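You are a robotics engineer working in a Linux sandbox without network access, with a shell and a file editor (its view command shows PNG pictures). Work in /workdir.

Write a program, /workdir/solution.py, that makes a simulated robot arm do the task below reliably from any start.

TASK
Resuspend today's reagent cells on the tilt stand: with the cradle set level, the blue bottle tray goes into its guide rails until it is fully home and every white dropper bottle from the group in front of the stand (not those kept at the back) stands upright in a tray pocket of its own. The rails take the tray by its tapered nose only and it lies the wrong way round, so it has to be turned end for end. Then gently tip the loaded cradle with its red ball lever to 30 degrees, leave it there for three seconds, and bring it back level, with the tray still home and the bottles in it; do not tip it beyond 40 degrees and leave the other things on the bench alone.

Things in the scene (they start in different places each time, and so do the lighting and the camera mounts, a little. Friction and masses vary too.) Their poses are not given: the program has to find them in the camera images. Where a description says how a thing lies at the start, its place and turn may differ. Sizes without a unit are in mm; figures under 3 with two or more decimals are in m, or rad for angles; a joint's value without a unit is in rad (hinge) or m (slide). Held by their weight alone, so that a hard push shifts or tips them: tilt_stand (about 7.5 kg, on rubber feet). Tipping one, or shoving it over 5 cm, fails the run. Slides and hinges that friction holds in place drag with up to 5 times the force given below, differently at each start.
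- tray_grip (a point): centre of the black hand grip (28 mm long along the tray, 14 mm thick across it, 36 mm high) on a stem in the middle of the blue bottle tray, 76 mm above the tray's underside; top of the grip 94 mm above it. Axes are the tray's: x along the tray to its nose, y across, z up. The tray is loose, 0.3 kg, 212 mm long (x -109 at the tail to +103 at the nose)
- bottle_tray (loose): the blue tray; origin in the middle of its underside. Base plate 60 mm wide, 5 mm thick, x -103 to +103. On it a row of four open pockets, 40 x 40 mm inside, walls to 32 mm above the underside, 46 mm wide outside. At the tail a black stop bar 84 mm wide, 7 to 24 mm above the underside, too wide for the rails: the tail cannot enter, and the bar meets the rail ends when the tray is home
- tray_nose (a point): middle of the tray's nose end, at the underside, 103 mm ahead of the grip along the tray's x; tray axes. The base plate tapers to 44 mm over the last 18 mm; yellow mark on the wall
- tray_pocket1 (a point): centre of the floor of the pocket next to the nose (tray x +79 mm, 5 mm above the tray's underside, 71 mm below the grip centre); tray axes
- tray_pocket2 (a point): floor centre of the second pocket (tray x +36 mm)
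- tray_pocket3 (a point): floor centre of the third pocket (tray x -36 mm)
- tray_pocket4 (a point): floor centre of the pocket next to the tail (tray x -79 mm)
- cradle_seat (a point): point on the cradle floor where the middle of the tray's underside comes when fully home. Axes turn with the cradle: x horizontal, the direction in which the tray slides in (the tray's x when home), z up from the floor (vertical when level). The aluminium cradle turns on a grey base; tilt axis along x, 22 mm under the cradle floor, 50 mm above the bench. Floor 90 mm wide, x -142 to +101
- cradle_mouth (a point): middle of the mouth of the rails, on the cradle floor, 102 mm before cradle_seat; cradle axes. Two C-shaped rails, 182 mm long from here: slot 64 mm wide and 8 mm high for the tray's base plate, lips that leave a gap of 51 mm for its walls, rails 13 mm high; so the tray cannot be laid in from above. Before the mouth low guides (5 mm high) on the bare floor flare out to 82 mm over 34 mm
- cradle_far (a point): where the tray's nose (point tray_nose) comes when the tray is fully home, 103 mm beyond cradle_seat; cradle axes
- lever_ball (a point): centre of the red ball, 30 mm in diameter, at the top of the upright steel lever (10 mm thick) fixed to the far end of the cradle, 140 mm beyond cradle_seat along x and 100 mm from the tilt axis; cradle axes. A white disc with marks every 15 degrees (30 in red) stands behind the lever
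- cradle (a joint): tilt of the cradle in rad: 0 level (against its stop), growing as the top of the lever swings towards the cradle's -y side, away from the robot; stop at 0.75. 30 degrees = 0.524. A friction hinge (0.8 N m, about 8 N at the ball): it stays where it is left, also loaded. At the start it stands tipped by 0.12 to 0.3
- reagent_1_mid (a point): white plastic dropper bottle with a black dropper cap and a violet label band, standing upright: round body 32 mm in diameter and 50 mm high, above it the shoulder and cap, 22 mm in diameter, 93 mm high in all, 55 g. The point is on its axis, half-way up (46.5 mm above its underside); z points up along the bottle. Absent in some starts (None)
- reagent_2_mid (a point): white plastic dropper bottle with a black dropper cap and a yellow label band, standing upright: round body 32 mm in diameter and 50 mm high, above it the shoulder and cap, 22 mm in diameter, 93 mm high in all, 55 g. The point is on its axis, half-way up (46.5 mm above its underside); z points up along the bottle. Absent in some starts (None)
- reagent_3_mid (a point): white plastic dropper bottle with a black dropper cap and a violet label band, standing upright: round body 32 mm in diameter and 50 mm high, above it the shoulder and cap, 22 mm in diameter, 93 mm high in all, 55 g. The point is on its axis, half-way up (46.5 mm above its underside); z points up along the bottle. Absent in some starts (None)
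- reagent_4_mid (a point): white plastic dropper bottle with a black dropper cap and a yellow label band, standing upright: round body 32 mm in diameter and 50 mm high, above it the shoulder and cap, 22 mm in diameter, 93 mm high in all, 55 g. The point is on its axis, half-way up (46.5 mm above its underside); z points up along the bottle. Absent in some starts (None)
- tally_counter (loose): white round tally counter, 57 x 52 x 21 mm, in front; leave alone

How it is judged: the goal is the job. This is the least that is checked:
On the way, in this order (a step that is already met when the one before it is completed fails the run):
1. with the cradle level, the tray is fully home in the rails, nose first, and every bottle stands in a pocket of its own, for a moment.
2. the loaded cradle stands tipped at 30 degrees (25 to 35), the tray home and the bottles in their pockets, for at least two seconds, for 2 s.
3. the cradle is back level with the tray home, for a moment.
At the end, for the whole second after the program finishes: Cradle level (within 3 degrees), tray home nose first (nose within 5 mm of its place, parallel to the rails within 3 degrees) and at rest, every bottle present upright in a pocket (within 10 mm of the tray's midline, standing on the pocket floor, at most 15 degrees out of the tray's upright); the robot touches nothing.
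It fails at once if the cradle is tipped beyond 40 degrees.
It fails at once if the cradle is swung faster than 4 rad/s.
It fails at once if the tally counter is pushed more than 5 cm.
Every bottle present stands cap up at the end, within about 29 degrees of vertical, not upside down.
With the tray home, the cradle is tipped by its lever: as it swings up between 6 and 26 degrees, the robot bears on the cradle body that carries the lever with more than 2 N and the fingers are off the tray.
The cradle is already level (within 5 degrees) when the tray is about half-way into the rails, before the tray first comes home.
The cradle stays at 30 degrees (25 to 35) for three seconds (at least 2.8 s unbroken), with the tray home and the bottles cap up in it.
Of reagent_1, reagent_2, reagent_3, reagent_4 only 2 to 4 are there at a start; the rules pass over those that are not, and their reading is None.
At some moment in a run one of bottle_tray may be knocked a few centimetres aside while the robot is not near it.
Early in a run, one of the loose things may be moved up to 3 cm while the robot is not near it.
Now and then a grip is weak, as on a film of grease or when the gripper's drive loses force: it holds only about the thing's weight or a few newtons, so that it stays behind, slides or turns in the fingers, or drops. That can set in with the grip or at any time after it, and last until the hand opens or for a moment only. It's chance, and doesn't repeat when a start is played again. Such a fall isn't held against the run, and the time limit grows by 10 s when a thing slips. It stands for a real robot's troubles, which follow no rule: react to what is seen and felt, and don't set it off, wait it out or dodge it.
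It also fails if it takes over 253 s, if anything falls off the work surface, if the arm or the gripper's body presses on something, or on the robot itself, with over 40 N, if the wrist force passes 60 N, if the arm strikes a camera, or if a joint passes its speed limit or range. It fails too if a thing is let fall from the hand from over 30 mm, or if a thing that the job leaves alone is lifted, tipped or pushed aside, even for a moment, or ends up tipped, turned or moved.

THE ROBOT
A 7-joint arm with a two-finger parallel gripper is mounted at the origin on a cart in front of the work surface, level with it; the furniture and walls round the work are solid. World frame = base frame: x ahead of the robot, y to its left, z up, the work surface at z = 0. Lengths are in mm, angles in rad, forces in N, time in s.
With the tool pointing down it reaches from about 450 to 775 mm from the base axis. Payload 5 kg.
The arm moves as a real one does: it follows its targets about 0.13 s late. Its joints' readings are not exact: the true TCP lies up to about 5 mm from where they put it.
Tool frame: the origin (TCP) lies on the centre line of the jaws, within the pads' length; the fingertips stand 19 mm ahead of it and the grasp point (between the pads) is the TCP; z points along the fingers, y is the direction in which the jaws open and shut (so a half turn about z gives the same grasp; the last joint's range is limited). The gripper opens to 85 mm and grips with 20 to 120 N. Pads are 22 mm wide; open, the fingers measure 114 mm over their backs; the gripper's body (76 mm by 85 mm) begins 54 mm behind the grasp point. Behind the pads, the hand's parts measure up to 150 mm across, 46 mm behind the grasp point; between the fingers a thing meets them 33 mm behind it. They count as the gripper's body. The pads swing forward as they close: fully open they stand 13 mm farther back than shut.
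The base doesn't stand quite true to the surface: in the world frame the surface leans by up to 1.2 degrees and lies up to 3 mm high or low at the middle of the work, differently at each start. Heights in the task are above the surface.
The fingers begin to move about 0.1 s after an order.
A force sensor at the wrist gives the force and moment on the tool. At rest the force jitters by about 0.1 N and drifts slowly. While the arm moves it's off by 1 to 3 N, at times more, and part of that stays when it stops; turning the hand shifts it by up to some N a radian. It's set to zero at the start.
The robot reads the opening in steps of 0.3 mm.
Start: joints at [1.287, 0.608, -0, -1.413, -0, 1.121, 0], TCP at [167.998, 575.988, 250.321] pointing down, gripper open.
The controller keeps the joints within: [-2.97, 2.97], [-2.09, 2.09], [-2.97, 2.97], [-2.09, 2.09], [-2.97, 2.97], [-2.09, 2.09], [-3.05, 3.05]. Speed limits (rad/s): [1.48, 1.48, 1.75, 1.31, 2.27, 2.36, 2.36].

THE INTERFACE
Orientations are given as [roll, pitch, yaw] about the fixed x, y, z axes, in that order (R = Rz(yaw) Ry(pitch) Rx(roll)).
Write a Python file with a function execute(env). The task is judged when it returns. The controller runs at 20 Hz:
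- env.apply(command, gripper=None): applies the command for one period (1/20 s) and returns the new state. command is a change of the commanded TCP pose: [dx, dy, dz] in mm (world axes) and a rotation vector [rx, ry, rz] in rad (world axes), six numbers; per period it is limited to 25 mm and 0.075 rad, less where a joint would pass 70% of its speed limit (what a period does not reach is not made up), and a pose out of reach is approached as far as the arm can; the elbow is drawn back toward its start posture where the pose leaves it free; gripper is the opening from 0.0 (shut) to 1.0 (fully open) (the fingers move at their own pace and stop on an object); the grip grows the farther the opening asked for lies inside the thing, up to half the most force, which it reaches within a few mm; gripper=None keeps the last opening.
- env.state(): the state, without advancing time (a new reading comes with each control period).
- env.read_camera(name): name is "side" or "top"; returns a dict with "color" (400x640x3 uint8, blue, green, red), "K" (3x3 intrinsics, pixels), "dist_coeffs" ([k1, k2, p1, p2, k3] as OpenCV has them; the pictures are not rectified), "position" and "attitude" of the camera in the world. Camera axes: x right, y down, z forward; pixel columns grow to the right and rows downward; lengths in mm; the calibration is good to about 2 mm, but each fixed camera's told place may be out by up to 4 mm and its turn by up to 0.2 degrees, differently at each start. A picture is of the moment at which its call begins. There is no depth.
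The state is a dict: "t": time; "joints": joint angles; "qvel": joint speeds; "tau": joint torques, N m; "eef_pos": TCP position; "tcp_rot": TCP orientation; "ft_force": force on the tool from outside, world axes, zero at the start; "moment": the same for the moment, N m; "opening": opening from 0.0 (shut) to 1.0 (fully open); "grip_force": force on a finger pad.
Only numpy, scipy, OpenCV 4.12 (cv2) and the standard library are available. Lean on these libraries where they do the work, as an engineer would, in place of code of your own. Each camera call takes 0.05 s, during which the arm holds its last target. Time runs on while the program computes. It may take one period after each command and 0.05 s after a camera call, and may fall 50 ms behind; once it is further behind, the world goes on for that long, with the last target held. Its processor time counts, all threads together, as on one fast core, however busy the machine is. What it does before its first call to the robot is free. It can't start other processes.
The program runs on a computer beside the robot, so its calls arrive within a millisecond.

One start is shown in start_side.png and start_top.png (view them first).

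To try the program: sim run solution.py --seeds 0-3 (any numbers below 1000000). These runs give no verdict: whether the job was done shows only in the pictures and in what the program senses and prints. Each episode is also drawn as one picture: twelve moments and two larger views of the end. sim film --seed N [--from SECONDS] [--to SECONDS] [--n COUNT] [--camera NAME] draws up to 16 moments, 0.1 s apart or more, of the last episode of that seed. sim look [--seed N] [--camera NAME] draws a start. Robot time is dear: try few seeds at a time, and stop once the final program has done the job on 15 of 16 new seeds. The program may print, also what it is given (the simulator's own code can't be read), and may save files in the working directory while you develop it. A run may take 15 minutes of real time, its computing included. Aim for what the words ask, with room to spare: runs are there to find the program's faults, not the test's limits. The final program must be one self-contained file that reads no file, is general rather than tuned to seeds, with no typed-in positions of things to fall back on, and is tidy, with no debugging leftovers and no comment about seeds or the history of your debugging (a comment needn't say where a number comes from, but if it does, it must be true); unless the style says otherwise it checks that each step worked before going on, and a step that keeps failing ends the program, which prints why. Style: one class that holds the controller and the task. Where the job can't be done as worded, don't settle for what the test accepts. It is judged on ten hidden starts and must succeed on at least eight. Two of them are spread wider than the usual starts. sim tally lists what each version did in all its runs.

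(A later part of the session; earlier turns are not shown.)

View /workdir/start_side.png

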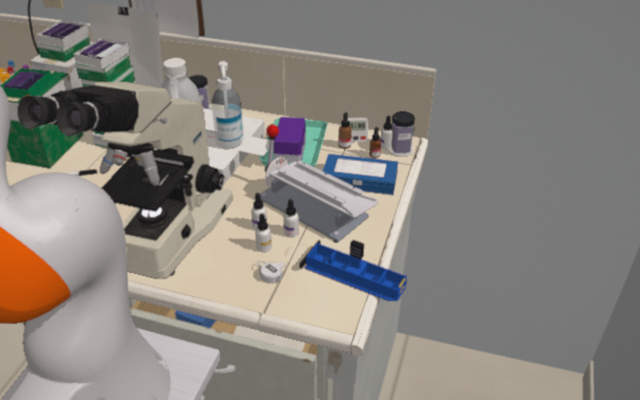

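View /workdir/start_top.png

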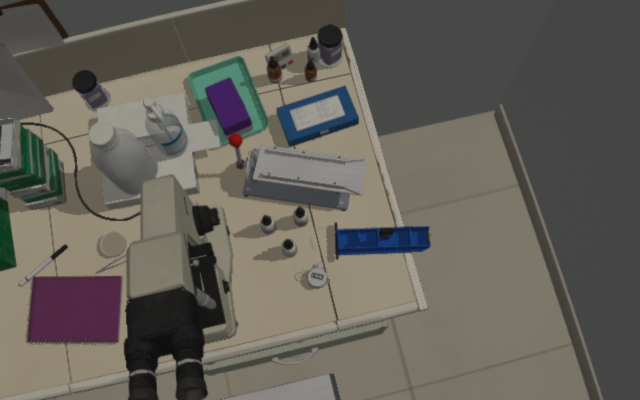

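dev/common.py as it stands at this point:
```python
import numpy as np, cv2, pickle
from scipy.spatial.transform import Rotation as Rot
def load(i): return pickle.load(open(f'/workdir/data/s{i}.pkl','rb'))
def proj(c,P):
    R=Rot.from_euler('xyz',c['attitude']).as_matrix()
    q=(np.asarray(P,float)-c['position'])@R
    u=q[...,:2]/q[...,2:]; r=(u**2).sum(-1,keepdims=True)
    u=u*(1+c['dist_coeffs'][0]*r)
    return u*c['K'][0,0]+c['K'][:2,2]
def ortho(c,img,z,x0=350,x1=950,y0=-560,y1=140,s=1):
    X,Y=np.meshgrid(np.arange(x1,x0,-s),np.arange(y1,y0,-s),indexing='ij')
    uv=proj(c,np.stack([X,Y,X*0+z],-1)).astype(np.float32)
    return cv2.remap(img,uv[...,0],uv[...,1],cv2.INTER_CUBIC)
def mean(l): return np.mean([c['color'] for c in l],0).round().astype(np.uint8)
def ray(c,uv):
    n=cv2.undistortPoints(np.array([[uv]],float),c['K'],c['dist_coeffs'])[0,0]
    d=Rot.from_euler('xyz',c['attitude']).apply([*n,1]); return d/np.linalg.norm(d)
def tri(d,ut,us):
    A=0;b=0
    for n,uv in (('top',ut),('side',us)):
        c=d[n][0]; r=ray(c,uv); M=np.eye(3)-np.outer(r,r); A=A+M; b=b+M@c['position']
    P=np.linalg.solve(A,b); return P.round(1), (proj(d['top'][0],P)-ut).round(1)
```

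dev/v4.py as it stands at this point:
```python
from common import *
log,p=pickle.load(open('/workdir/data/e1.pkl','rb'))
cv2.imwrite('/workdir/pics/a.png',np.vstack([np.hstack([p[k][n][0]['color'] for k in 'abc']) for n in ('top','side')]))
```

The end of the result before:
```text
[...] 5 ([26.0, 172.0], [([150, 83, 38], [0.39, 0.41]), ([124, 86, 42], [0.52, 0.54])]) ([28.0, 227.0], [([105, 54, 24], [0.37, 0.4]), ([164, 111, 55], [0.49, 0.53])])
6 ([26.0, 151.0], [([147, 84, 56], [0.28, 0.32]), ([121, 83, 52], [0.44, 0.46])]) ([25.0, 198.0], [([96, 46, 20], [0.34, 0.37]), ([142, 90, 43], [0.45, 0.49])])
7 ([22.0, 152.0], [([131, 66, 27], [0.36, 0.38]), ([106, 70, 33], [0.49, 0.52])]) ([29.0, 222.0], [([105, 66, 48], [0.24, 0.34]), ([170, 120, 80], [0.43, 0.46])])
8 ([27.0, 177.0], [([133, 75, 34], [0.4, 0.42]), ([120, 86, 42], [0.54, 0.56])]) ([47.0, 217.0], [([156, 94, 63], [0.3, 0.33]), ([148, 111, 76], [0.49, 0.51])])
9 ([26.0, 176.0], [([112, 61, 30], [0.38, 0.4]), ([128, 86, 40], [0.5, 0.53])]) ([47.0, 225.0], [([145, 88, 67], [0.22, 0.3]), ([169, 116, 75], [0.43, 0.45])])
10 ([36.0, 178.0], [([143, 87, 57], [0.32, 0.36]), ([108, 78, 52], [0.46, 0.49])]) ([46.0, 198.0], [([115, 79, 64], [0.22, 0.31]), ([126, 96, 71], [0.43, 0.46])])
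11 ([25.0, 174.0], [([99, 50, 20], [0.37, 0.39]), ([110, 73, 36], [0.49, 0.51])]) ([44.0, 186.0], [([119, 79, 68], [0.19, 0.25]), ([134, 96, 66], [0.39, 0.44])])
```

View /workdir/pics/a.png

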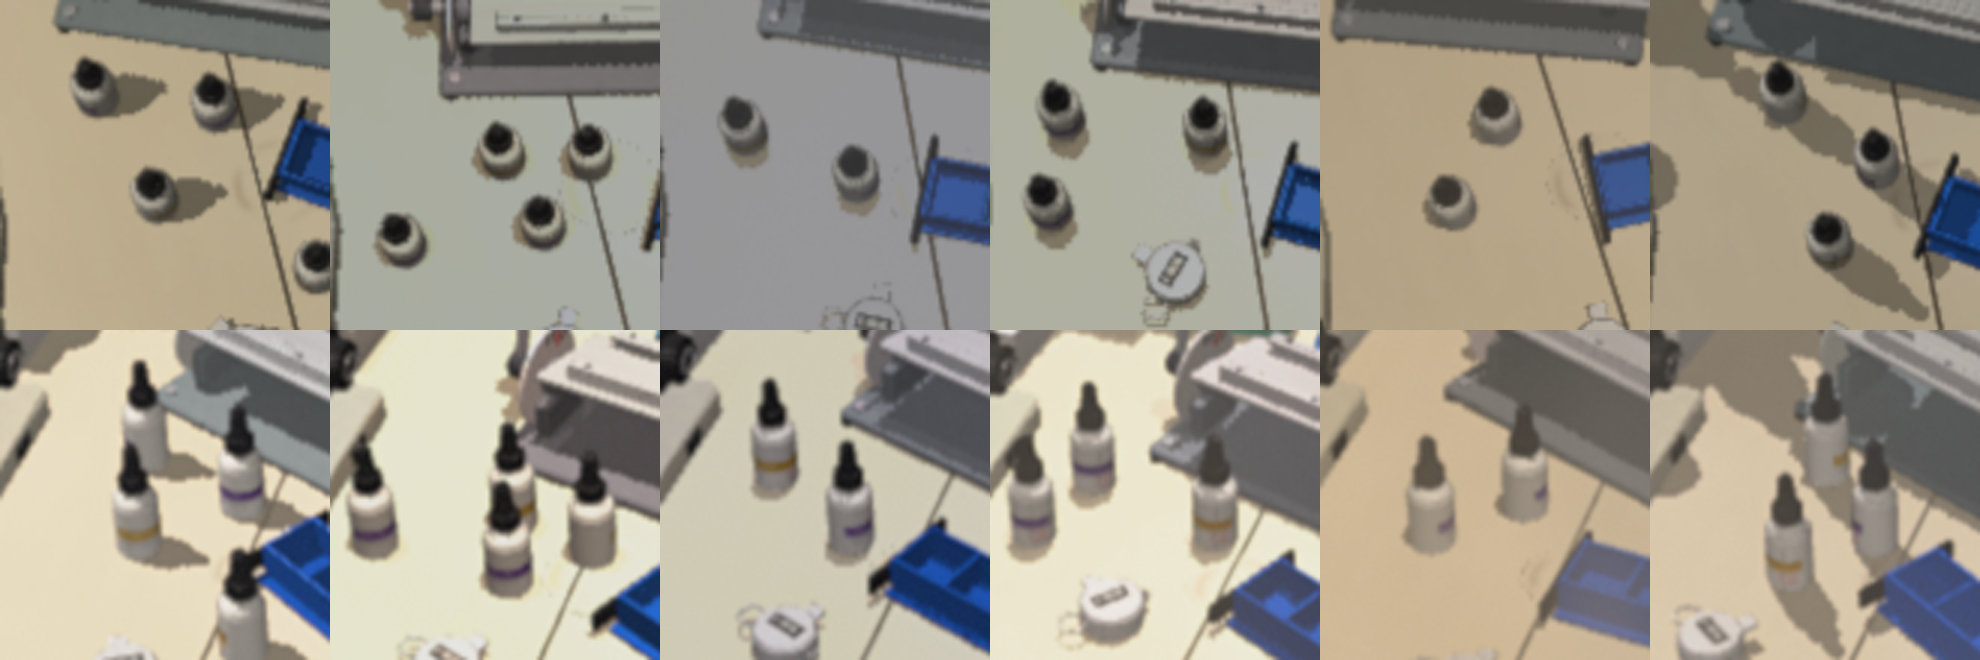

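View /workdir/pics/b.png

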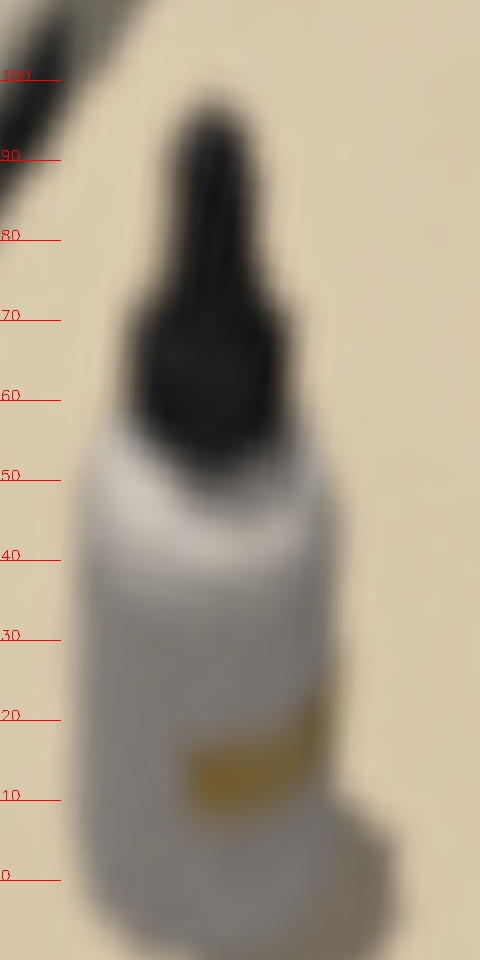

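```bash
cd /workdir; cat > solution.py <<'E'
"""Load the tilt stand with the tray and the reagent bottles, tip it to 30 degrees and back.

Lengths are in mm, angles in rad, forces in N. A frame is a pair (origin, Rotation). The hand's
attitude is (heading, lean, spin): it points down, its tips lean towards the heading, and it is
spun about its own axis. The microscope's eyepieces overhang the bench beside the upper arm, so
most of the work is done with a leaning hand, which makes the elbow settle away from them.
"""
from collections import Counter

import cv2
import numpy as np
from scipy import ndimage, optimize
from scipy.spatial.transform import Rotation

X, Y, Z = np.eye(3)
DEG = np.pi / 180
CAMERAS = ("top", "side")

# Robot
PERIOD = 0.05
STROKE = 85.0
TIP = 19.0                  # fingertips ahead of the TCP
PAD = 11.0                  # half the pads' width
PARK_BEARING = -1.3         # both cameras see the work with the arm here

# Stand, in the frame of the level cradle's seat
BALL_RADIUS = 15.0
BALL = np.array([140.0, 0.0, 78.0])
LEVER = 100.0
TILT = 30 * DEG

# Tray and bottles
GRIP = np.array([0.0, 0.0, 78.0])
POCKETS = (79.0, 36.0, -36.0, -79.0)
WALLS = np.array([[x, y, z] for x in (-102, 102) for y in (-23, 23) for z in (11, 32)], float)
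PLATE = np.array([[x, s * y, z] for x, y in ((-103, 30), (85, 30), (103, 22))
                  for s in (-1, 1) for z in (0, 5)], float)
CAP_SEEN = 66.0             # height of the centre of a cap's outline
CAP_HELD = 77.0             # height at which a cap is gripped
TRAY_LEAN = 33 * DEG
BOTTLE_LEAN = 38 * DEG


def unit(v):
    return v / np.linalg.norm(v, axis=-1, keepdims=True)


def bearing(v):
    return np.arctan2(v[1], v[0])


def wrap(angle):
    return (angle + np.pi) % (2 * np.pi) - np.pi


def polar(radius, angle, height=0.0):
    return np.array([radius * np.cos(angle), radius * np.sin(angle), height])


def to_world(frame, points):
    return frame[0] + frame[1].apply(points)


def to_local(frame, points):
    return frame[1].apply(points - frame[0], inverse=True)


def heading_of(frame):
    return bearing(frame[1].apply(X))


def hand_rotation(attitude):
    heading, lean, spin = attitude
    return Rotation.from_euler("ZYZ", [heading, np.pi - lean, np.pi - spin])


def maximise(score, steps, evaluations=200):
    """The local maximum of score nearest the origin, as (place, value)."""
    steps = np.asarray(steps, float)
    simplex = np.vstack([np.zeros(len(steps)), np.eye(len(steps))])
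    best = optimize.minimize(lambda u: -score(u * steps), simplex[0], method="Nelder-Mead",
                             options=dict(initial_simplex=simplex, xatol=0.03, fatol=np.inf,
                                          maxfev=evaluations))
    return best.x * steps, -best.fun


class TiltStandJob:
    def __init__(self, env):
        cv2.setNumThreads(1)
        self.env = env
        self.state = env.state()
        self.pos = np.array(self.state["eef_pos"], float)
        self.attitude = np.array([self.state["tcp_rot"][2], 0.0, 0.0])
        self.jaws = STROKE
        self.views = {}
        self.trim = {name: Rotation.identity() for name in CAMERAS}
        self.backdrop = {}

    # ------------------------------------------------------------------ cameras

    def look(self, names=CAMERAS):
        for name in names:
            view = dict(self.env.read_camera(name))
            view["rotation"] = self.trim[name] * Rotation.from_euler("xyz", view["attitude"])
            view["color"] = view["color"].astype(np.float32)
            blue, green, red = cv2.split(view["color"])
            view["value"] = cv2.max(cv2.max(blue, green), red)
            view["hue"] = (green - red) / np.maximum(blue - red, 1)
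            view["blue"] = np.clip(np.minimum(blue - red, 2 * (blue - green)) / 50, 0, 1) \
                * (green > red - 4)
            if name in self.backdrop:
                where, hue = self.backdrop[name]
                view["blue"][where] *= np.clip((hue - view["hue"][where] - 0.03) / 0.06, 0, 1)
            self.views[name] = view

    def project(self, name, points):
        view = self.views[name]
        local = to_local((view["position"], view["rotation"]), np.reshape(points, (-1, 3)))
        pixels, _ = cv2.projectPoints(local, np.zeros(3), np.zeros(3), view["K"],
                                      view["dist_coeffs"])
        return pixels.reshape(np.shape(points)[:-1] + (2,))

    def ray(self, name, pixels):
        view = self.views[name]
        flat = cv2.undistortPoints(np.array(pixels, float).reshape(-1, 1, 2), view["K"],
                                   view["dist_coeffs"])[:, 0]
        rays = view["rotation"].apply(np.c_[flat, np.ones(len(flat))])
        return unit(rays).reshape(np.shape(pixels)[:-1] + (3,))

    def at_height(self, name, pixels, height):
        eye, rays = self.views[name]["position"], self.ray(name, pixels)
        return eye + rays * (height - eye[2]) / rays[..., 2:]

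    def triangulate(self, pixels):
        """The point seen at the two cameras' pixels, and by how much their rays miss."""
        eyes = np.array([self.views[name]["position"] for name in CAMERAS])
        rays = np.array([self.ray(name, pixels[name]) for name in CAMERAS])
        depth = np.linalg.lstsq(np.c_[rays[0], -rays[1]], eyes[1] - eyes[0], rcond=None)[0]
        ends = eyes + depth[:, None] * rays
        return ends.mean(axis=0), np.linalg.norm(ends[0] - ends[1])

    def sample(self, name, layer, pixels):
        image = self.views[name][layer]
        values = cv2.remap(image, np.float32(pixels).reshape(1, -1, 2), None, cv2.INTER_LINEAR,
                           borderMode=cv2.BORDER_REPLICATE)
        return values.reshape(np.shape(pixels)[:-1] + image.shape[2:])

    def seen(self, name, layer, points):
        return self.sample(name, layer, self.project(name, points))

    def blob_centre(self, name, pixel, inside, radius):
        """Sub-pixel centre and area of the patch round a pixel whose colours pass inside()."""
        steps = np.arange(-radius, radius + 0.1, 0.25)
        grid = np.stack(np.meshgrid(steps, steps), axis=-1) + pixel
        mask = inside(self.sample(name, "color", grid)) & (np.hypot(*(grid - pixel).T) <= radius)
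        labels = ndimage.label(mask)[0]
        mask = labels == labels[len(steps) // 2, len(steps) // 2]
        return grid[mask].mean(axis=0), mask.sum() / 16

    # ------------------------------------------------------------------ finding the stand

    def find_ball(self):
        """The lever's ball and its pixels: the round red blob that both cameras see up high."""
        def redness(color):
            return color[..., 2] - np.maximum(color[..., 0], color[..., 1])

        def is_red(color):
            return redness(color) > 12 + 0.22 * color[..., 2]

        blobs = {}
        for name in CAMERAS:
            mask = np.uint8(is_red(self.views[name]["color"]))
            _, _, stats, centres = cv2.connectedComponentsWithStats(mask)
            blobs[name] = [self.blob_centre(name, centre, is_red, 11)[0]
                           for (_, _, w, h, area), centre in zip(stats, centres)
                           if 55 < area < 260 and area > 0.55 * max(w, h) ** 2]
        pairs = [dict(top=top, side=side) for top in blobs["top"] for side in blobs["side"]]
        for pixels in sorted(pairs, key=lambda pair: self.triangulate(pair)[1]):
            point, miss = self.triangulate(pixels)
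            if miss < 25 and 100 < point[2] < 185:
                return point, pixels
        raise RuntimeError("the lever's red ball is not to be seen")

    def find_stand(self, ball):
        """The frame of the level cradle's seat, and the cradle's tilt."""
        def axes(heading, pitch):
            return Rotation.from_euler("ZY", [heading, pitch])

        strips = np.stack(np.meshgrid(np.arange(-95, 76, 5.0), np.arange(-30, 100, 1.5), [0.0]),
                          axis=-1)[:, :, 0] - BALL

        def sharpness(heading, pitch, names=CAMERAS):
            """The stand's long edges stay crisp only when averaged along its true axis."""
            points = ball + strips @ axes(heading, pitch).as_matrix().T
            return sum(np.log(np.square(np.diff(self.seen(name, "color", points).mean(axis=1),
                                                axis=0)).sum()) for name in names)

        rough = max(np.arange(30, 120) * DEG, key=lambda heading: sharpness(heading, 0))
        fine, _ = maximise(lambda d: sharpness(rough + d[0], d[1]), [DEG, DEG], 60)
        rotation = axes(rough + fine[0], fine[1])

        def rim_contrast(tilt):
            """The bright floor's near rim against the shade under it."""
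            rim = np.array([[x, 45, -3] for x in range(-90, 91, 4)]) - BALL
            frame = (ball, rotation * Rotation.from_rotvec(tilt * X))
            inner, outer = (self.seen("top", "value", to_world(frame, rim + side * Y))
                            for side in (-2, 2))
            return np.mean(inner - outer)

        tilt = max(np.arange(-0.08, 0.62, 0.005), key=rim_contrast)
        level_ball = ball + rotation.apply(self.lever_arm(0) - self.lever_arm(tilt))
        return (level_ball - rotation.apply(BALL), rotation), tilt

    @staticmethod
    def lever_arm(tilt):
        return LEVER * np.array([0, -np.sin(tilt), np.cos(tilt)])

    def bench_height(self, point):
        return point[2] - to_local(self.stand, point)[2] - 72

    # ------------------------------------------------------------------ finding the tray

    def note_backdrop(self):
        """Remember the blue things behind the stand, so as not to take them for the tray."""
        for name, view in self.views.items():
            rows, columns = np.nonzero(cv2.dilate(view["blue"], None) > 0.5)
            points = self.at_height(name, np.c_[columns, rows], 20)
            behind = to_local(self.stand, points)[:, 1] < 30
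            where = rows[behind], columns[behind]
            self.backdrop[name] = where, np.minimum(view["hue"][where], 0.6)
            view["blue"][where] = 0

    def tray_outline_score(self, frame, corners, names, reach):
        """How well blue ends at the tray's outline, looking reach pixels to either side."""
        score = 0
        for name in names:
            pixels = self.project(name, to_world(frame, corners))
            hull = cv2.convexHull(np.float32(pixels))[:, 0]
            edges = np.roll(hull, -1, axis=0) - hull
            lengths = np.linalg.norm(edges, axis=1)
            outward = edges[:, None, ::-1] * [1, -1] / lengths[:, None, None]
            along = hull[:, None] + edges[:, None] * np.linspace(0.04, 0.96, 20)[:, None]
            offsets = reach * np.array([-1, -0.4, 0.4, 1])[:, None, None, None]
            blue = self.sample(name, "blue", along + offsets * outward).mean(axis=2)
            score += np.average([0.5, 0.5, -0.5, -0.5] @ blue, weights=lengths)
        return score / len(names)

    def fit_tray(self, frame, free, names=CAMERAS, reaches=(4, 1.5), in_rails=False):
        """Refine a tray frame in its free coordinates (0-2 shifts, 3-5 turns)."""
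        corners = WALLS if in_rails else np.vstack([WALLS, PLATE])
        free = list(free)

        def moved(change):
            full = np.zeros(6)
            full[free] = change
            return to_world(frame, full[:3]), frame[1] * Rotation.from_rotvec(full[3:])

        for reach in reaches:
            steps = reach * np.array([1.2, 1.2, 1.2, 0.03, 0.012, 0.012])[free]
            change, score = maximise(
                lambda c: self.tray_outline_score(moved(c), corners, names, reach), steps)
            frame = moved(change)
        return frame, score

    def find_tray(self):
        """The tray's frame, wherever it lies."""
        mask = cv2.morphologyEx(np.uint8(self.views["top"]["blue"] > 0.7), cv2.MORPH_CLOSE,
                                np.ones((7, 7)))
        count, labels, stats, _ = cv2.connectedComponentsWithStats(mask)
        if count < 2 or stats[1:, 4].max() < 600:
            raise RuntimeError("the blue tray is not to be seen")
        pixels = np.argwhere(labels == 1 + stats[1:, 4].argmax())[:, ::-1]
        guesses = []
        for height in range(-10, 100, 8):
            box = cv2.boxPoints(cv2.minAreaRect(
                np.float32(self.at_height("top", pixels, height + 17)[:, :2])))
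            side = max(box[1] - box[0], box[2] - box[1], key=np.linalg.norm)
            guesses.append((np.r_[box.mean(axis=0), height],
                            Rotation.from_rotvec(bearing(side) * Z)))
        frame = max(guesses, key=lambda guess: self.tray_outline_score(guess, WALLS, CAMERAS, 5))

        def stop_bar_brightness(end):
            ears = [[end * 106, y, 20] for y in (-38, -34, 34, 38)]
            return sum(self.seen(name, "value", to_world(frame, ears)).mean() for name in CAMERAS)

        frame, _ = self.fit_tray(frame, (0, 1, 2, 5), reaches=(4,))
        if stop_bar_brightness(1) < stop_bar_brightness(-1):
            frame = frame[0], frame[1] * Rotation.from_rotvec(np.pi * Z)
        return self.fit_tray(frame, (0, 1, 2, 4, 5), reaches=(3, 1.5))

    def find_tray_in_rails(self, names=CAMERAS):
        """The tray's frame if it lies in the rails, else None."""
        guesses = [(to_world(self.stand, x * X), self.stand[1]) for x in range(-150, 7, 3)]
        frame = max(guesses, key=lambda guess: self.tray_outline_score(guess, WALLS, names, 2))
        return self.fit_tray(frame, (0, 1, 5), names, (1.5,), in_rails=True)

    # ------------------------------------------------------------------ finding the bottles

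    def dark_spots(self):
        """Pixels of the top view's cap-sized dark blobs."""
        value = self.views["top"]["value"]
        smooth = cv2.GaussianBlur(value, (0, 0), 2)
        depth = 1 - smooth / cv2.GaussianBlur(value + 1, (0, 0), 7)
        peaks = np.argwhere((depth == cv2.dilate(depth, np.ones((11, 11)))) & (depth > 0.25))
        circle = np.array([polar(6.5, angle)[:2] for angle in np.arange(0, 360, 15) * DEG])
        spots = []
        for pixel in peaks[:, ::-1]:
            x, y, _ = to_local(self.stand, self.at_height("top", pixel, 60))
            if not (-260 < x < 260 and -80 < y < 400):
                continue
            dark = smooth[pixel[1], pixel[0]]
            ring = self.sample("top", "value", pixel + circle)
            if np.percentile(ring, 30) < 1.15 * dark + 10:
                continue
            limit = dark + 0.3 * (np.percentile(ring, 60) - dark)
            centre, area = self.blob_centre("top", pixel, lambda c: c.max(axis=-1) < limit, 8)
            if 40 < area < 150:
                spots.append(centre)
        return spots

    def cap_contrast(self, name, base, axis):
        """How much a bottle, were it there, would show a dark cap on a white shoulder."""
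        across = unit(np.cross(axis, self.views[name]["position"] - base))
        facing = np.cross(across, axis)
        cap = [base + s * axis + t * across for s, t in ((63, -5), (63, 5), (70, 0), (82, 0))]
        shoulder = [base + 49 * axis + 13.5 * (np.cos(a) * facing + np.sin(a) * across)
                    for a in np.arange(-60, 61, 30) * DEG]
        dark = self.seen(name, "value", np.array(cap)).mean()
        white = np.median(self.seen(name, "color", np.array(shoulder)).min(axis=1))
        return (white - dark) / (white + dark + 1)

    def find_standing_bottles(self):
        """Bases of the bottles that stand on the bench in front of the stand."""
        bases = []
        for pixel in self.dark_spots():
            height = self.bench_height(self.at_height("top", pixel, CAP_SEEN))
            base = self.at_height("top", pixel, height + CAP_SEEN) - CAP_SEEN * Z
            top = self.cap_contrast("top", base, Z)
            side = max(self.cap_contrast("side", base + [0, y, z], Z)
                       for y in (-3, 0, 3) for z in (-5, 0, 5))
            bases.append((base, top, side))
        return bases

    def align_cameras(self, point, pixels):
        """Turn each camera's model so that it sees the point at the given pixel."""
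        for name, view in self.views.items():
            turn = Rotation.align_vectors(point - view["position"],
                                          self.ray(name, pixels[name]))[0]
            self.trim[name] = turn * self.trim[name]
            view["rotation"] = turn * view["rotation"]
E
cd dev; cat > off.py <<'E'
import sys,time; sys.path.insert(0,'/workdir')
from common import *; import solution as S
from solution import *
np.set_printoptions(precision=1,suppress=True,linewidth=200)
class Fake:
    def __init__(s,d,k=0): s.d=d; s.k=k
    def state(s): return load(0)['state']
    def read_camera(s,n): return s.d[n][s.k]
def draw(j,segs,centre=(500,-220,40),hw=115,f=2.8):
    out=[]
    for n in CAMERAS:
        u,v=j.project(n,np.array(centre,float)).astype(int); h=int(hw*.85)
        im=cv2.resize(j.views[n]['color'].astype(np.uint8)[v-h:v+h,u-hw:u+hw],None,fx=f,fy=f,interpolation=cv2.INTER_CUBIC)
        for P in segs:
            p=(j.project(n,np.array(P,float))-[u-hw,v-h]+.5)*f-.5
            cv2.polylines(im,[np.int32(p*16)],True,(0,255,0),1,cv2.LINE_AA,4)
        out.append(im)
    return np.vstack(out)
def rect(fr,x0,x1,y,z): return to_world(fr,np.array([[x0,-y,z],[x1,-y,z],[x1,y,z],[x0,y,z]],float))
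if __name__=='__main__':
  T=[]
  for i in range(12):
    j=TiltStandJob(Fake(load(i))); t=[time.time()]; j.look(); t.append(time.time())
    ball,px=j.find_ball(); j.align_cameras(ball,px); t.append(time.time())
    j.stand,tilt=j.find_stand(ball); t.append(time.time()); j.note_backdrop()
    tray,sc=j.find_tray(); t.append(time.time()); B=j.find_standing_bottles(); t.append(time.time())
    print(i,ball,j.stand[1].as_euler('ZYX',True),round(tilt,3),'tray',tray[0],tray[1].as_euler('ZYX',True),round(sc,2),round(j.bench_height(tray[0]),1),np.diff(t)*1e3)
    print('     ',[(b.round().tolist(),round(float(a),2),round(float(c),2)) for b,a,c in B])
    R=j.stand[1]*Rot.from_rotvec(tilt*X); cr=(ball-R.apply(BALL),R)
    T.append(draw(j,[rect(cr,-142,101,45,0),rect(tray,-102,102,23,32),rect(tray,-109,-103,42,24),rect(tray,-14,14,7,94)]+[[b,b+93*Z] for b,a,c in B if min(a,c)>.1]))
  cv2.imwrite('/workdir/pics/a.png',np.hstack([T[i] for i in (2,6,10)]))
E
python3 off.py
```

View /workdir/pics/a.png

```text
0 [666.3 -85.9 141.1] [72.2 -0.1  0. ] 0.285 tray [ 375.7 -314.3   -6.8] [-103.2    1.     0. ] 0.74 -5.5 [ 16.7   8.7 266.2 119.2  98.5]
      [([728.0, -66.0, -5.0], -0.42, 0.05), ([663.0, -203.0, -5.0], 0.36, 0.08), ([682.0, -82.0, -5.0], 0.13, 0.04), ([647.0, -111.0, -5.0], 0.23, 0.18), ([632.0, -80.0, -5.0], 0.25, 0.09), ([592.0, -101.0, -5.0], 0.25, 0.01), ([576.0, -135.0, -5.0], 0.28, 0.09), ([524.0, -295.0, -5.0], 0.26, -0.01), ([492.0, -14.0, -5.0], 0.1, -0.04), ([459.0, -134.0, -5.0], 0.64, 0.71), ([412.0, -220.0, -5.0], -0.52, -0.1), ([432.0, -77.0, -5.0], 0.63, 0.71), ([377.0, -318.0, -6.0], -0.2, -0.17), ([364.0, -206.0, -5.0], 0.32, -0.11), ([376.0, 13.0, -5.0], 0.57, 0.46), ([207.0, -278.0, -6.0], 0.17, -0.09), ([206.0, -220.0, -5.0], 0.19, -0.05), ([207.0, -182.0, -5.0], 0.2, -0.08), ([207.0, -158.0, -5.0], 0.2, -0.07), ([207.0, -122.0, -5.0], 0.29, -0.08)]
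1 [647.5 -65.2 143.9] [78.  1.  0.] 0.16 tray [ 380.3 -333.7   -0.1] [-113.8   -1.8    0. ] 0.65 0.6 [ 10.4   8.3 250.9 141.4 111.6]
      [([661.0, -254.0, -2.0], 0.39, -0.24), ([662.0, -60.0, -5.0], 0.1, 0.02), ([679.0, 15.0, -6.0], 0.1, -0.29), ([627.0, -63.0, -5.0], 0.33, 0.24), ([600.0, 39.0, -6.0], 0.18, -0.6), ([503.0, -166.0, -3.0], 0.63, 0.72), ([508.0, -96.0, -4.0], 0.62, 0.67), ([485.0, -95.0, -4.0], 0.19, -0.02), ([415.0, -269.0, -1.0], -0.37, -0.75), ([403.0, -298.0, -0.0], -0.36, -0.76), ([488.0, -16.0, -5.0], 0.03, -0.12), ([382.0, -334.0, 1.0], -0.2, -0.07), ([370.0, -370.0, 1.0], -0.34, -0.8), ([355.0, -408.0, 2.0], -0.34, -0.79), ([432.0, -153.0, -3.0], 0.63, 0.69), ([433.0, -78.0, -4.0], 0.62, 0.7), ([387.0, -228.0, -1.0], 0.25, -0.15), ([361.0, -288.0, -0.0], 0.29, -0.64), ([339.0, -340.0, 1.0], 0.28, -0.6), ([318.0, -388.0, 2.0], 0.31, -0.65), ([374.0, 12.0, -5.0], 0.55, 0.41), ([207.0, -280.0, 0.0], 0.15, -0.14), ([206.0, -258.0, -0.0], 0.14, -0.15), ([206.0, -223.0, -1.0], 0.18, -0.1), ([206.0, -181.0, -1.0], 0.21, -0.14), ([206.0, -161.0, -2.0], 0.2, -0.14)]
2 [669.4 -96.8 155.3] [66.4 -0.9  0. ] 0.135 tray [ 397.7 -314.5    1.3] [-124.7   -0.2   -0. ] 0.68 1.2 [  6.8   8.2 264.6 119.4 114.3]
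      [([731.0, -106.0, 7.0], 0.07, 0.08), ([722.0, -66.0, 7.0], 0.12, 0.03), ([662.0, -250.0, 4.0], 0.42, -0.03), ([660.0, -229.0, 4.0], 0.41, 0.04), ([665.0, -144.0, 6.0], 0.23, 0.3), ([651.0, -120.0, 6.0], 0.35, 0.15), ([653.0, -92.0, 6.0], 0.36, 0.18), ([630.0, -112.0, 6.0], 0.38, -0.1), ([598.0, -118.0, 5.0], 0.14, 0.05), ([577.0, -162.0, 5.0], 0.19, 0.07), ([561.0, -200.0, 4.0], 0.18, -0.03), ([531.0, -269.0, 3.0], 0.17, -0.02), ([515.0, -300.0, 2.0], 0.17, 0.06), ([533.0, -100.0, 5.0], 0.61, 0.67), ([500.0, -184.0, 4.0], 0.64, 0.69), ([461.0, -245.0, 3.0], -0.62, 0.01), ([422.0, -278.0, 2.0], -0.53, -0.74), ([487.0, -15.0, 6.0], 0.1, -0.07), ([398.0, -318.0, 1.0], -0.14, -0.19), ([441.0, -125.0, 4.0], 0.63, 0.7), ([418.0, -214.0, 3.0], 0.47, 0.12), ([360.0, -229.0, 2.0], 0.59, 0.67), ([373.0, 13.0, 6.0], 0.57, 0.45), ([206.0, -279.0, 0.0], 0.27, -0.06), ([205.0, -244.0, 1.0], 0.28, -0.07), ([205.0, -229.0, 1.0], 0.28, -0.02), ([205.0, -161.0, 2.0], 0.28, -0.06)]
3 [626.2 -83.6 151. ] [73.4 -0.3  0. ] 0.105 tray [ 371.5 -335.3   -6.4] [-121.6   -0.5    0. ] 0.72 0.1 [  6.4   7.8 257.2 105.8 109.8]
      [([657.0, -208.0, 1.0], 0.36, 0.01), ([680.0, 12.0, 2.0], 0.22, -0.23), ([643.0, -79.0, 2.0], 0.04, 0.02), ([600.0, 31.0, 2.0], 0.13, -0.4), ([552.0, -125.0, 1.0], 0.34, -0.05), ([500.0, -298.0, 0.0], 0.34, -0.06), ([494.0, -321.0, 0.0], 0.27, -0.06), ([483.0, -156.0, 1.0], 0.64, 0.69), ([493.0, -87.0, 1.0], 0.64, 0.69), ([461.0, -158.0, 1.0], 0.2, 0.23), ([486.0, -21.0, 2.0], 0.1, 0.02), ([471.0, -93.0, 1.0], 0.21, 0.31), ([417.0, -162.0, 1.0], 0.63, 0.71), ([369.0, -336.0, 0.0], -0.02, -0.17), ([389.0, -234.0, 1.0], 0.18, -0.05), ([418.0, -82.0, 1.0], 0.63, 0.72), ([370.0, -269.0, 0.0], 0.24, -0.61), ([370.0, 6.0, 2.0], 0.56, 0.41), ([204.0, -285.0, 0.0], 0.21, -0.05), ([203.0, -248.0, 0.0], 0.22, -0.06), ([203.0, -229.0, 0.0], 0.23, -0.02), ([203.0, -202.0, 0.0], 0.23, -0.07), ([203.0, -183.0, 1.0], 0.23, -0.07), ([203.0, -165.0, 1.0], 0.23, -0.06), ([203.0,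 -125.0, 1.0], 0.25, -0.06), ([203.0, -84.0, 1.0], 0.22, -0.06)]
4 [ 627.  -119.9  149.1] [75.2  2.2 -0. ] 0.185 tray [ 397.7 -350.5    6.3] [69.   2.3 -0. ] 0.65 11.3 [  6.4   8.  266.1 125.4 109.1]
      [([651.0, -206.0, 4.0], 0.41, -0.0), ([638.0, -118.0, 1.0], 0.2, -0.01), ([609.0, -145.0, 2.0], 0.18, 0.26), ([599.0, -117.0, 1.0], 0.1, 0.17), ([578.0, -139.0, 2.0], 0.17, -0.0), ([562.0, -138.0, 2.0], 0.23, 0.0), ([471.0, -211.0, 6.0], 0.71, 0.52), ([447.0, -257.0, 7.0], -0.46, 0.2), ([431.0, -282.0, 9.0], -0.37, -0.1), ([420.0, -311.0, 10.0], -0.4, -0.3), ([398.0, -350.0, 11.0], -0.15, -0.04), ([373.0, -430.0, 15.0], -0.45, -0.23), ([480.0, -59.0, -0.0], 0.68, 0.52), ([485.0, -18.0, -2.0], 0.21, -0.05), ([457.0, -66.0, 0.0], 0.34, -0.02), ([398.0, -242.0, 7.0], 0.3, 0.22), ([409.0, -163.0, 4.0], 0.61, 0.5), ([424.0, -100.0, 2.0], 0.68, 0.51), ([402.0, -106.0, 2.0], 0.34, 0.0), ([370.0, 11.0, -2.0], 0.61, 0.29), ([203.0, -281.0, 11.0], 0.22, -0.01), ([202.0, -243.0, 9.0], 0.23, -0.03), ([202.0, -220.0, 8.0], 0.26, -0.01), ([202.0, -162.0, 6.0], 0.29, -0.02), ([203.0, -122.0, 5.0], 0.27, -0.03), ([202.0, -102.0, 4.0], 0.27, -0.04)]
5 [ 612.2 -119.2  153.6] [75.9  0.9 -0. ] 0.185 tray [ 363.6 -346.7    1.8] [-118.7   -0.2    0. ] 0.7 9.4 [  7.1  10.5 268.5 120.4 115. ]
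      [([624.0, -114.0, 5.0], 0.04, -0.05), ([586.0, -113.0, 5.0], 0.13, 0.01), ([541.0, -143.0, 6.0], 0.3, -0.18), ([492.0, -332.0, 9.0], 0.26, -0.1), ([471.0, -146.0, 6.0], 0.68, 0.68), ([454.0, -209.0, 7.0], 0.64, 0.71), ([423.0, -262.0, 8.0], -0.4, 0.16), ([448.0, -145.0, 6.0], 0.3, -0.18), ([430.0, -205.0, 7.0], 0.32, -0.01), ([397.0, -293.0, 9.0], -0.37, -0.74), ([411.0, -163.0, 7.0], 0.67, 0.72), ([362.0, -346.0, 9.0], 0.03, -0.3), ([344.0, -390.0, 10.0], -0.32, -0.76), ([424.0, -59.0, 5.0], 0.68, 0.73), ([378.0, -241.0, 8.0], 0.38, 0.25), ([324.0, -424.0, 11.0], -0.33, -0.64), ([390.0, -162.0, 7.0], 0.26, 0.03), ([311.0, -376.0, 10.0], 0.02, -0.52), ([294.0, -408.0, 11.0], 0.06, -0.52), ([371.0, 9.0, 4.0], 0.61, 0.42), ([201.0, -280.0, 9.0], 0.33, -0.03), ([200.0, -249.0, 9.0], 0.33, -0.04), ([200.0, -232.0, 8.0], 0.33, 0.01), ([200.0, -165.0, 7.0], 0.33, -0.03), ([201.0, -126.0, 7.0], 0.33, -0.03), ([201.0, -78.0, 6.0], 0.31, -0.04), ([201.0, -41.0, 6.0], 0.31, -0.05)]
6 [ 657.3 -115.9  154.1] [70.2  0.1  0. ] 0.145 tray [ 398.2 -304.8    7.3] [-111.5   -0.6    0. ] 0.72 5.8 [  7.4   8.  234.8 128.2  73.9]
      [([662.0, -253.0, 5.0], 0.35, -0.06), ([661.0, -235.0, 5.0], 0.31, 0.01), ([672.0, -112.0, 5.0], 0.23, -0.01), ([645.0, -141.0, 5.0], 0.14, 0.23), ([638.0, -112.0, 5.0], 0.33, 0.23), ([613.0, -132.0, 5.0], 0.1, -0.11), ([597.0, -129.0, 5.0], 0.14, -0.03), ([504.0, -82.0, 5.0], 0.39, 0.72), ([481.0, -89.0, 5.0], 0.21, 0.07), ([453.0, -159.0, 5.0], 0.39, 0.72), ([430.0, -243.0, 6.0], -0.17, -0.78), ([399.0, -202.0, 6.0], 0.25, -0.17), ([335.0, -372.0, 6.0], 0.28, -0.64), ([374.0, 9.0, 5.0], 0.47, 0.49), ([207.0, -287.0, 6.0], 0.2, -0.05)]
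7 [675.  -99.4 150.8] [66.6 -1.   0. ] 0.295 tray [ 405.  -309.1   -2. ] [-101.1    1.3    0. ] 0.75 -0.4 [  7.2   6.1 231.4  95.6 142.4]
      [([661.0, -226.0, 3.0], 0.45, -0.0), ([691.0, -91.0, 5.0], 0.26, 0.11), ([650.0, -118.0, 5.0], 0.24, 0.22), ([682.0, -15.0, 7.0], 0.26, -0.45), ([681.0, 17.0, 7.0], 0.29, -0.13), ([640.0, -88.0, 5.0], 0.17, 0.13), ([512.0, -293.0, 1.0], 0.34, -0.01), ([601.0, 39.0, 7.0], 0.24, -0.45), ([493.0, -160.0, 3.0], 0.67, 0.65), ([391.0, -396.0, -2.0], -0.43, -0.52), ([400.0, -357.0, -1.0], -0.4, -0.49), ([470.0, -157.0, 3.0], 0.31, 0.06), ([420.0, -268.0, 0.0], -0.42, -0.24), ([404.0, -311.0, -0.0], -0.15, -0.07), ([437.0, -208.0, 2.0], -0.48, -0.03), ([424.0, -243.0, 1.0], -0.4, -0.37), ([479.0, -56.0, 4.0], 0.67, 0.7), ([423.0, -205.0, 1.0], -0.43, 0.22), ([457.0, -61.0, 4.0], 0.27, 0.03), ([418.0, -153.0, 2.0], 0.63, 0.7), ([423.0, -87.0, 3.0], 0.63, 0.72), ([383.0, -201.0, 1.0], 0.26, -0.04), ([372.0, 12.0, 5.0], 0.63, 0.45), ([393.0, 69.0, 6.0], 0.16, 0.62), ([207.0, -277.0, -1.0], 0.28, -0.02), ([206.0, -245.0, -1.0], 0.3, -0.02), ([206.0, -227.0, -0.0], 0.32, 0.0), ([206.0, -175.0, 0.0], 0.33, -0.03), ([206.0, -159.0, 1.0], 0.33, -0.03), ([206.0, -122.0, 1.0], 0.33, -0.04), ([206.0, -106.0, 2.0], 0.31, -0.04)]
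8 [653.7 -91.  143.7] [75.7  1.   0. ] 0.245 tray [ 409.9 -338.1   -1.2] [-114.9   -1.1    0. ] 0.67 1.6 [  8.2   9.9 215.4 110.6 116.1]
      [([662.0, -256.0, -1.0], 0.43, -0.09), ([659.0, -208.0, -1.0], 0.41, 0.07), ([666.0, -88.0, -3.0], 0.21, -0.03), ([681.0, 15.0, -5.0], 0.2, -0.2), ([635.0, -117.0, -3.0], 0.25, 0.23), ([624.0, -87.0, -3.0], -0.05, 0.09), ([643.0, 22.0, -5.0], 0.15, -0.33), ([601.0, -109.0, -3.0], -0.14, -0.07), ([528.0, -307.0, 1.0], 0.27, -0.05), ([585.0, -110.0, -3.0], 0.15, -0.09), ([570.0, -141.0, -2.0], 0.25, 0.04), ([604.0, 31.0, -5.0], 0.18, -0.38), ([490.0, -185.0, -1.0], 0.69, 0.48), ([459.0, -252.0, 0.0], -0.4, 0.15), ([445.0, -276.0, 0.0], -0.35, -0.43), ([433.0, -301.0, 1.0], -0.37, -0.51), ([466.0, -184.0, -1.0], 0.24, -0.02), ([400.0, -373.0, 2.0], -0.37, -0.55), ([482.0, -86.0, -3.0], 0.63, 0.46), ([381.0, -413.0, 3.0], -0.36, -0.53), ([459.0, -93.0, -3.0], 0.22, -0.02), ([417.0, -233.0, -0.0], 0.35, 0.0), ([402.0, -274.0, 1.0], 0.32, -0.17), ([395.0, -287.0, 1.0], 0.35, -0.27), ([388.0, -301.0, 1.0], 0.35, -0.19), ([368.0, -344.0, 2.0], 0.33, -0.22), ([418.0, -168.0, -1.0], 0.63, 0.44), ([361.0, -359.0, 2.0], 0.32, -0.23), ([342.0, -400.0, 3.0], 0.24, -0.25), ([420.0, -77.0, -3.0], 0.59, 0.47), ([374.0, 8.0, -4.0], 0.6, 0.3), ([203.0, -281.0, 2.0], 0.22, -0.07), ([203.0, -163.0, -0.0], 0.26, -0.06)]
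9 [ 639.8 -106.2  136.8] [73.3  2.   0. ] 0.19 tray [ 387.9 -321.2   -8.5] [-115.5   -1.6    0. ] 0.67 -1.9 [  5.9   6.6 215.3 128.3 121.5]
      [([661.0, -200.0, -9.0], 0.41, -0.12), ([658.0, -103.0, -12.0], 0.26, -0.04), ([621.0, -131.0, -10.0], 0.21, 0.27), ([615.0, -103.0, -11.0], 0.44, 0.2), ([589.0, -123.0, -10.0], 0.04, -0.08), ([518.0, -70.0, -11.0], 0.65, 0.43), ([488.0, -177.0, -8.0], 0.65, 0.42), ([494.0, -76.0, -11.0], 0.16, 0.02), ([494.0, -11.0, -13.0], 0.17, -0.05), ([464.0, -176.0, -7.0], 0.15, 0.06), ([440.0, -236.0, -5.0], -0.38, 0.08), ([423.0, -255.0, -4.0], -0.16, -0.34), ([449.0, -51.0, -11.0], 0.64, 0.42), ([409.0, -284.0, -3.0], -0.16, -0.55), ([387.0, -321.0, -2.0], -0.23, -0.01), ([427.0, -58.0, -11.0], 0.19, 0.05), ([372.0, -363.0, -0.0], -0.18, -0.57), ([394.0, -217.0, -5.0], 0.34, 0.09), ([383.0, -243.0, -4.0], 0.4, -0.29), ([355.0, -398.0, 1.0], -0.21, -0.53), ([331.0, -349.0, -0.0], 0.4, -0.27), ([321.0, -372.0, 0.0], 0.4, -0.32), ([378.0, 17.0, -13.0], 0.6, 0.33), ([206.0, -278.0, -1.0], 0.25, -0.08), ([206.0, -119.0, -7.0], 0.32, -0.09)]
10 [690.  -77.  148.1] [66.6  0.   0. ] 0.27 tray [ 413.5 -316.3    1.4] [84.3 -0.2  0. ] 0.52 1.8 [  6.8   7.6 252.  120.7  42.6]
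      [([728.0, -103.0, 2.0], 0.14, 0.04), ([659.0, -223.0, 2.0], 0.26, 0.05), ([659.0, -65.0, 2.0], 0.04, 0.02), ([527.0, -272.0, 2.0], 0.15, -0.05), ([497.0, -157.0, 2.0], 0.37, 0.38), ([436.0, -215.0, 2.0], -0.19, -0.14), ([445.0, -106.0, 2.0], 0.36, 0.29), ([388.0, -208.0, 2.0], 0.2, -0.16), ([373.0, 13.0, 2.0], 0.38, 0.21)]
11 [663.4 -95.8 156.7] [65.2  0.8  0. ] 0.22 tray [ 364.9 -306.7    9.8] [57.3  1.7 -0. ] 0.63 13.7 [  6.8   7.5 229.  113.9  60.8]
      [([709.0, -67.0, 8.0], 0.13, 0.05), ([645.0, -216.0, 11.0], 0.36, 0.06), ([634.0, -88.0, 9.0], 0.32, -0.04), ([614.0, -106.0, 9.0], 0.16, -0.14), ([519.0, -124.0, 10.0], 0.6, 0.38), ([457.0, -182.0, 11.0], 0.57, 0.38), ([424.0, -233.0, 12.0], -0.67, 0.03), ([404.0, -138.0, 11.0], 0.58, 0.33), ([364.0, -308.0, 14.0], -0.02, 0.0), ([379.0, -206.0, 12.0], 0.09, 0.05), ([361.0, 8.0, 10.0], 0.54, 0.25), ([196.0, -280.0, 14.0], 0.23, -0.09), ([195.0, -125.0, 12.0], 0.26, -0.12)]
```

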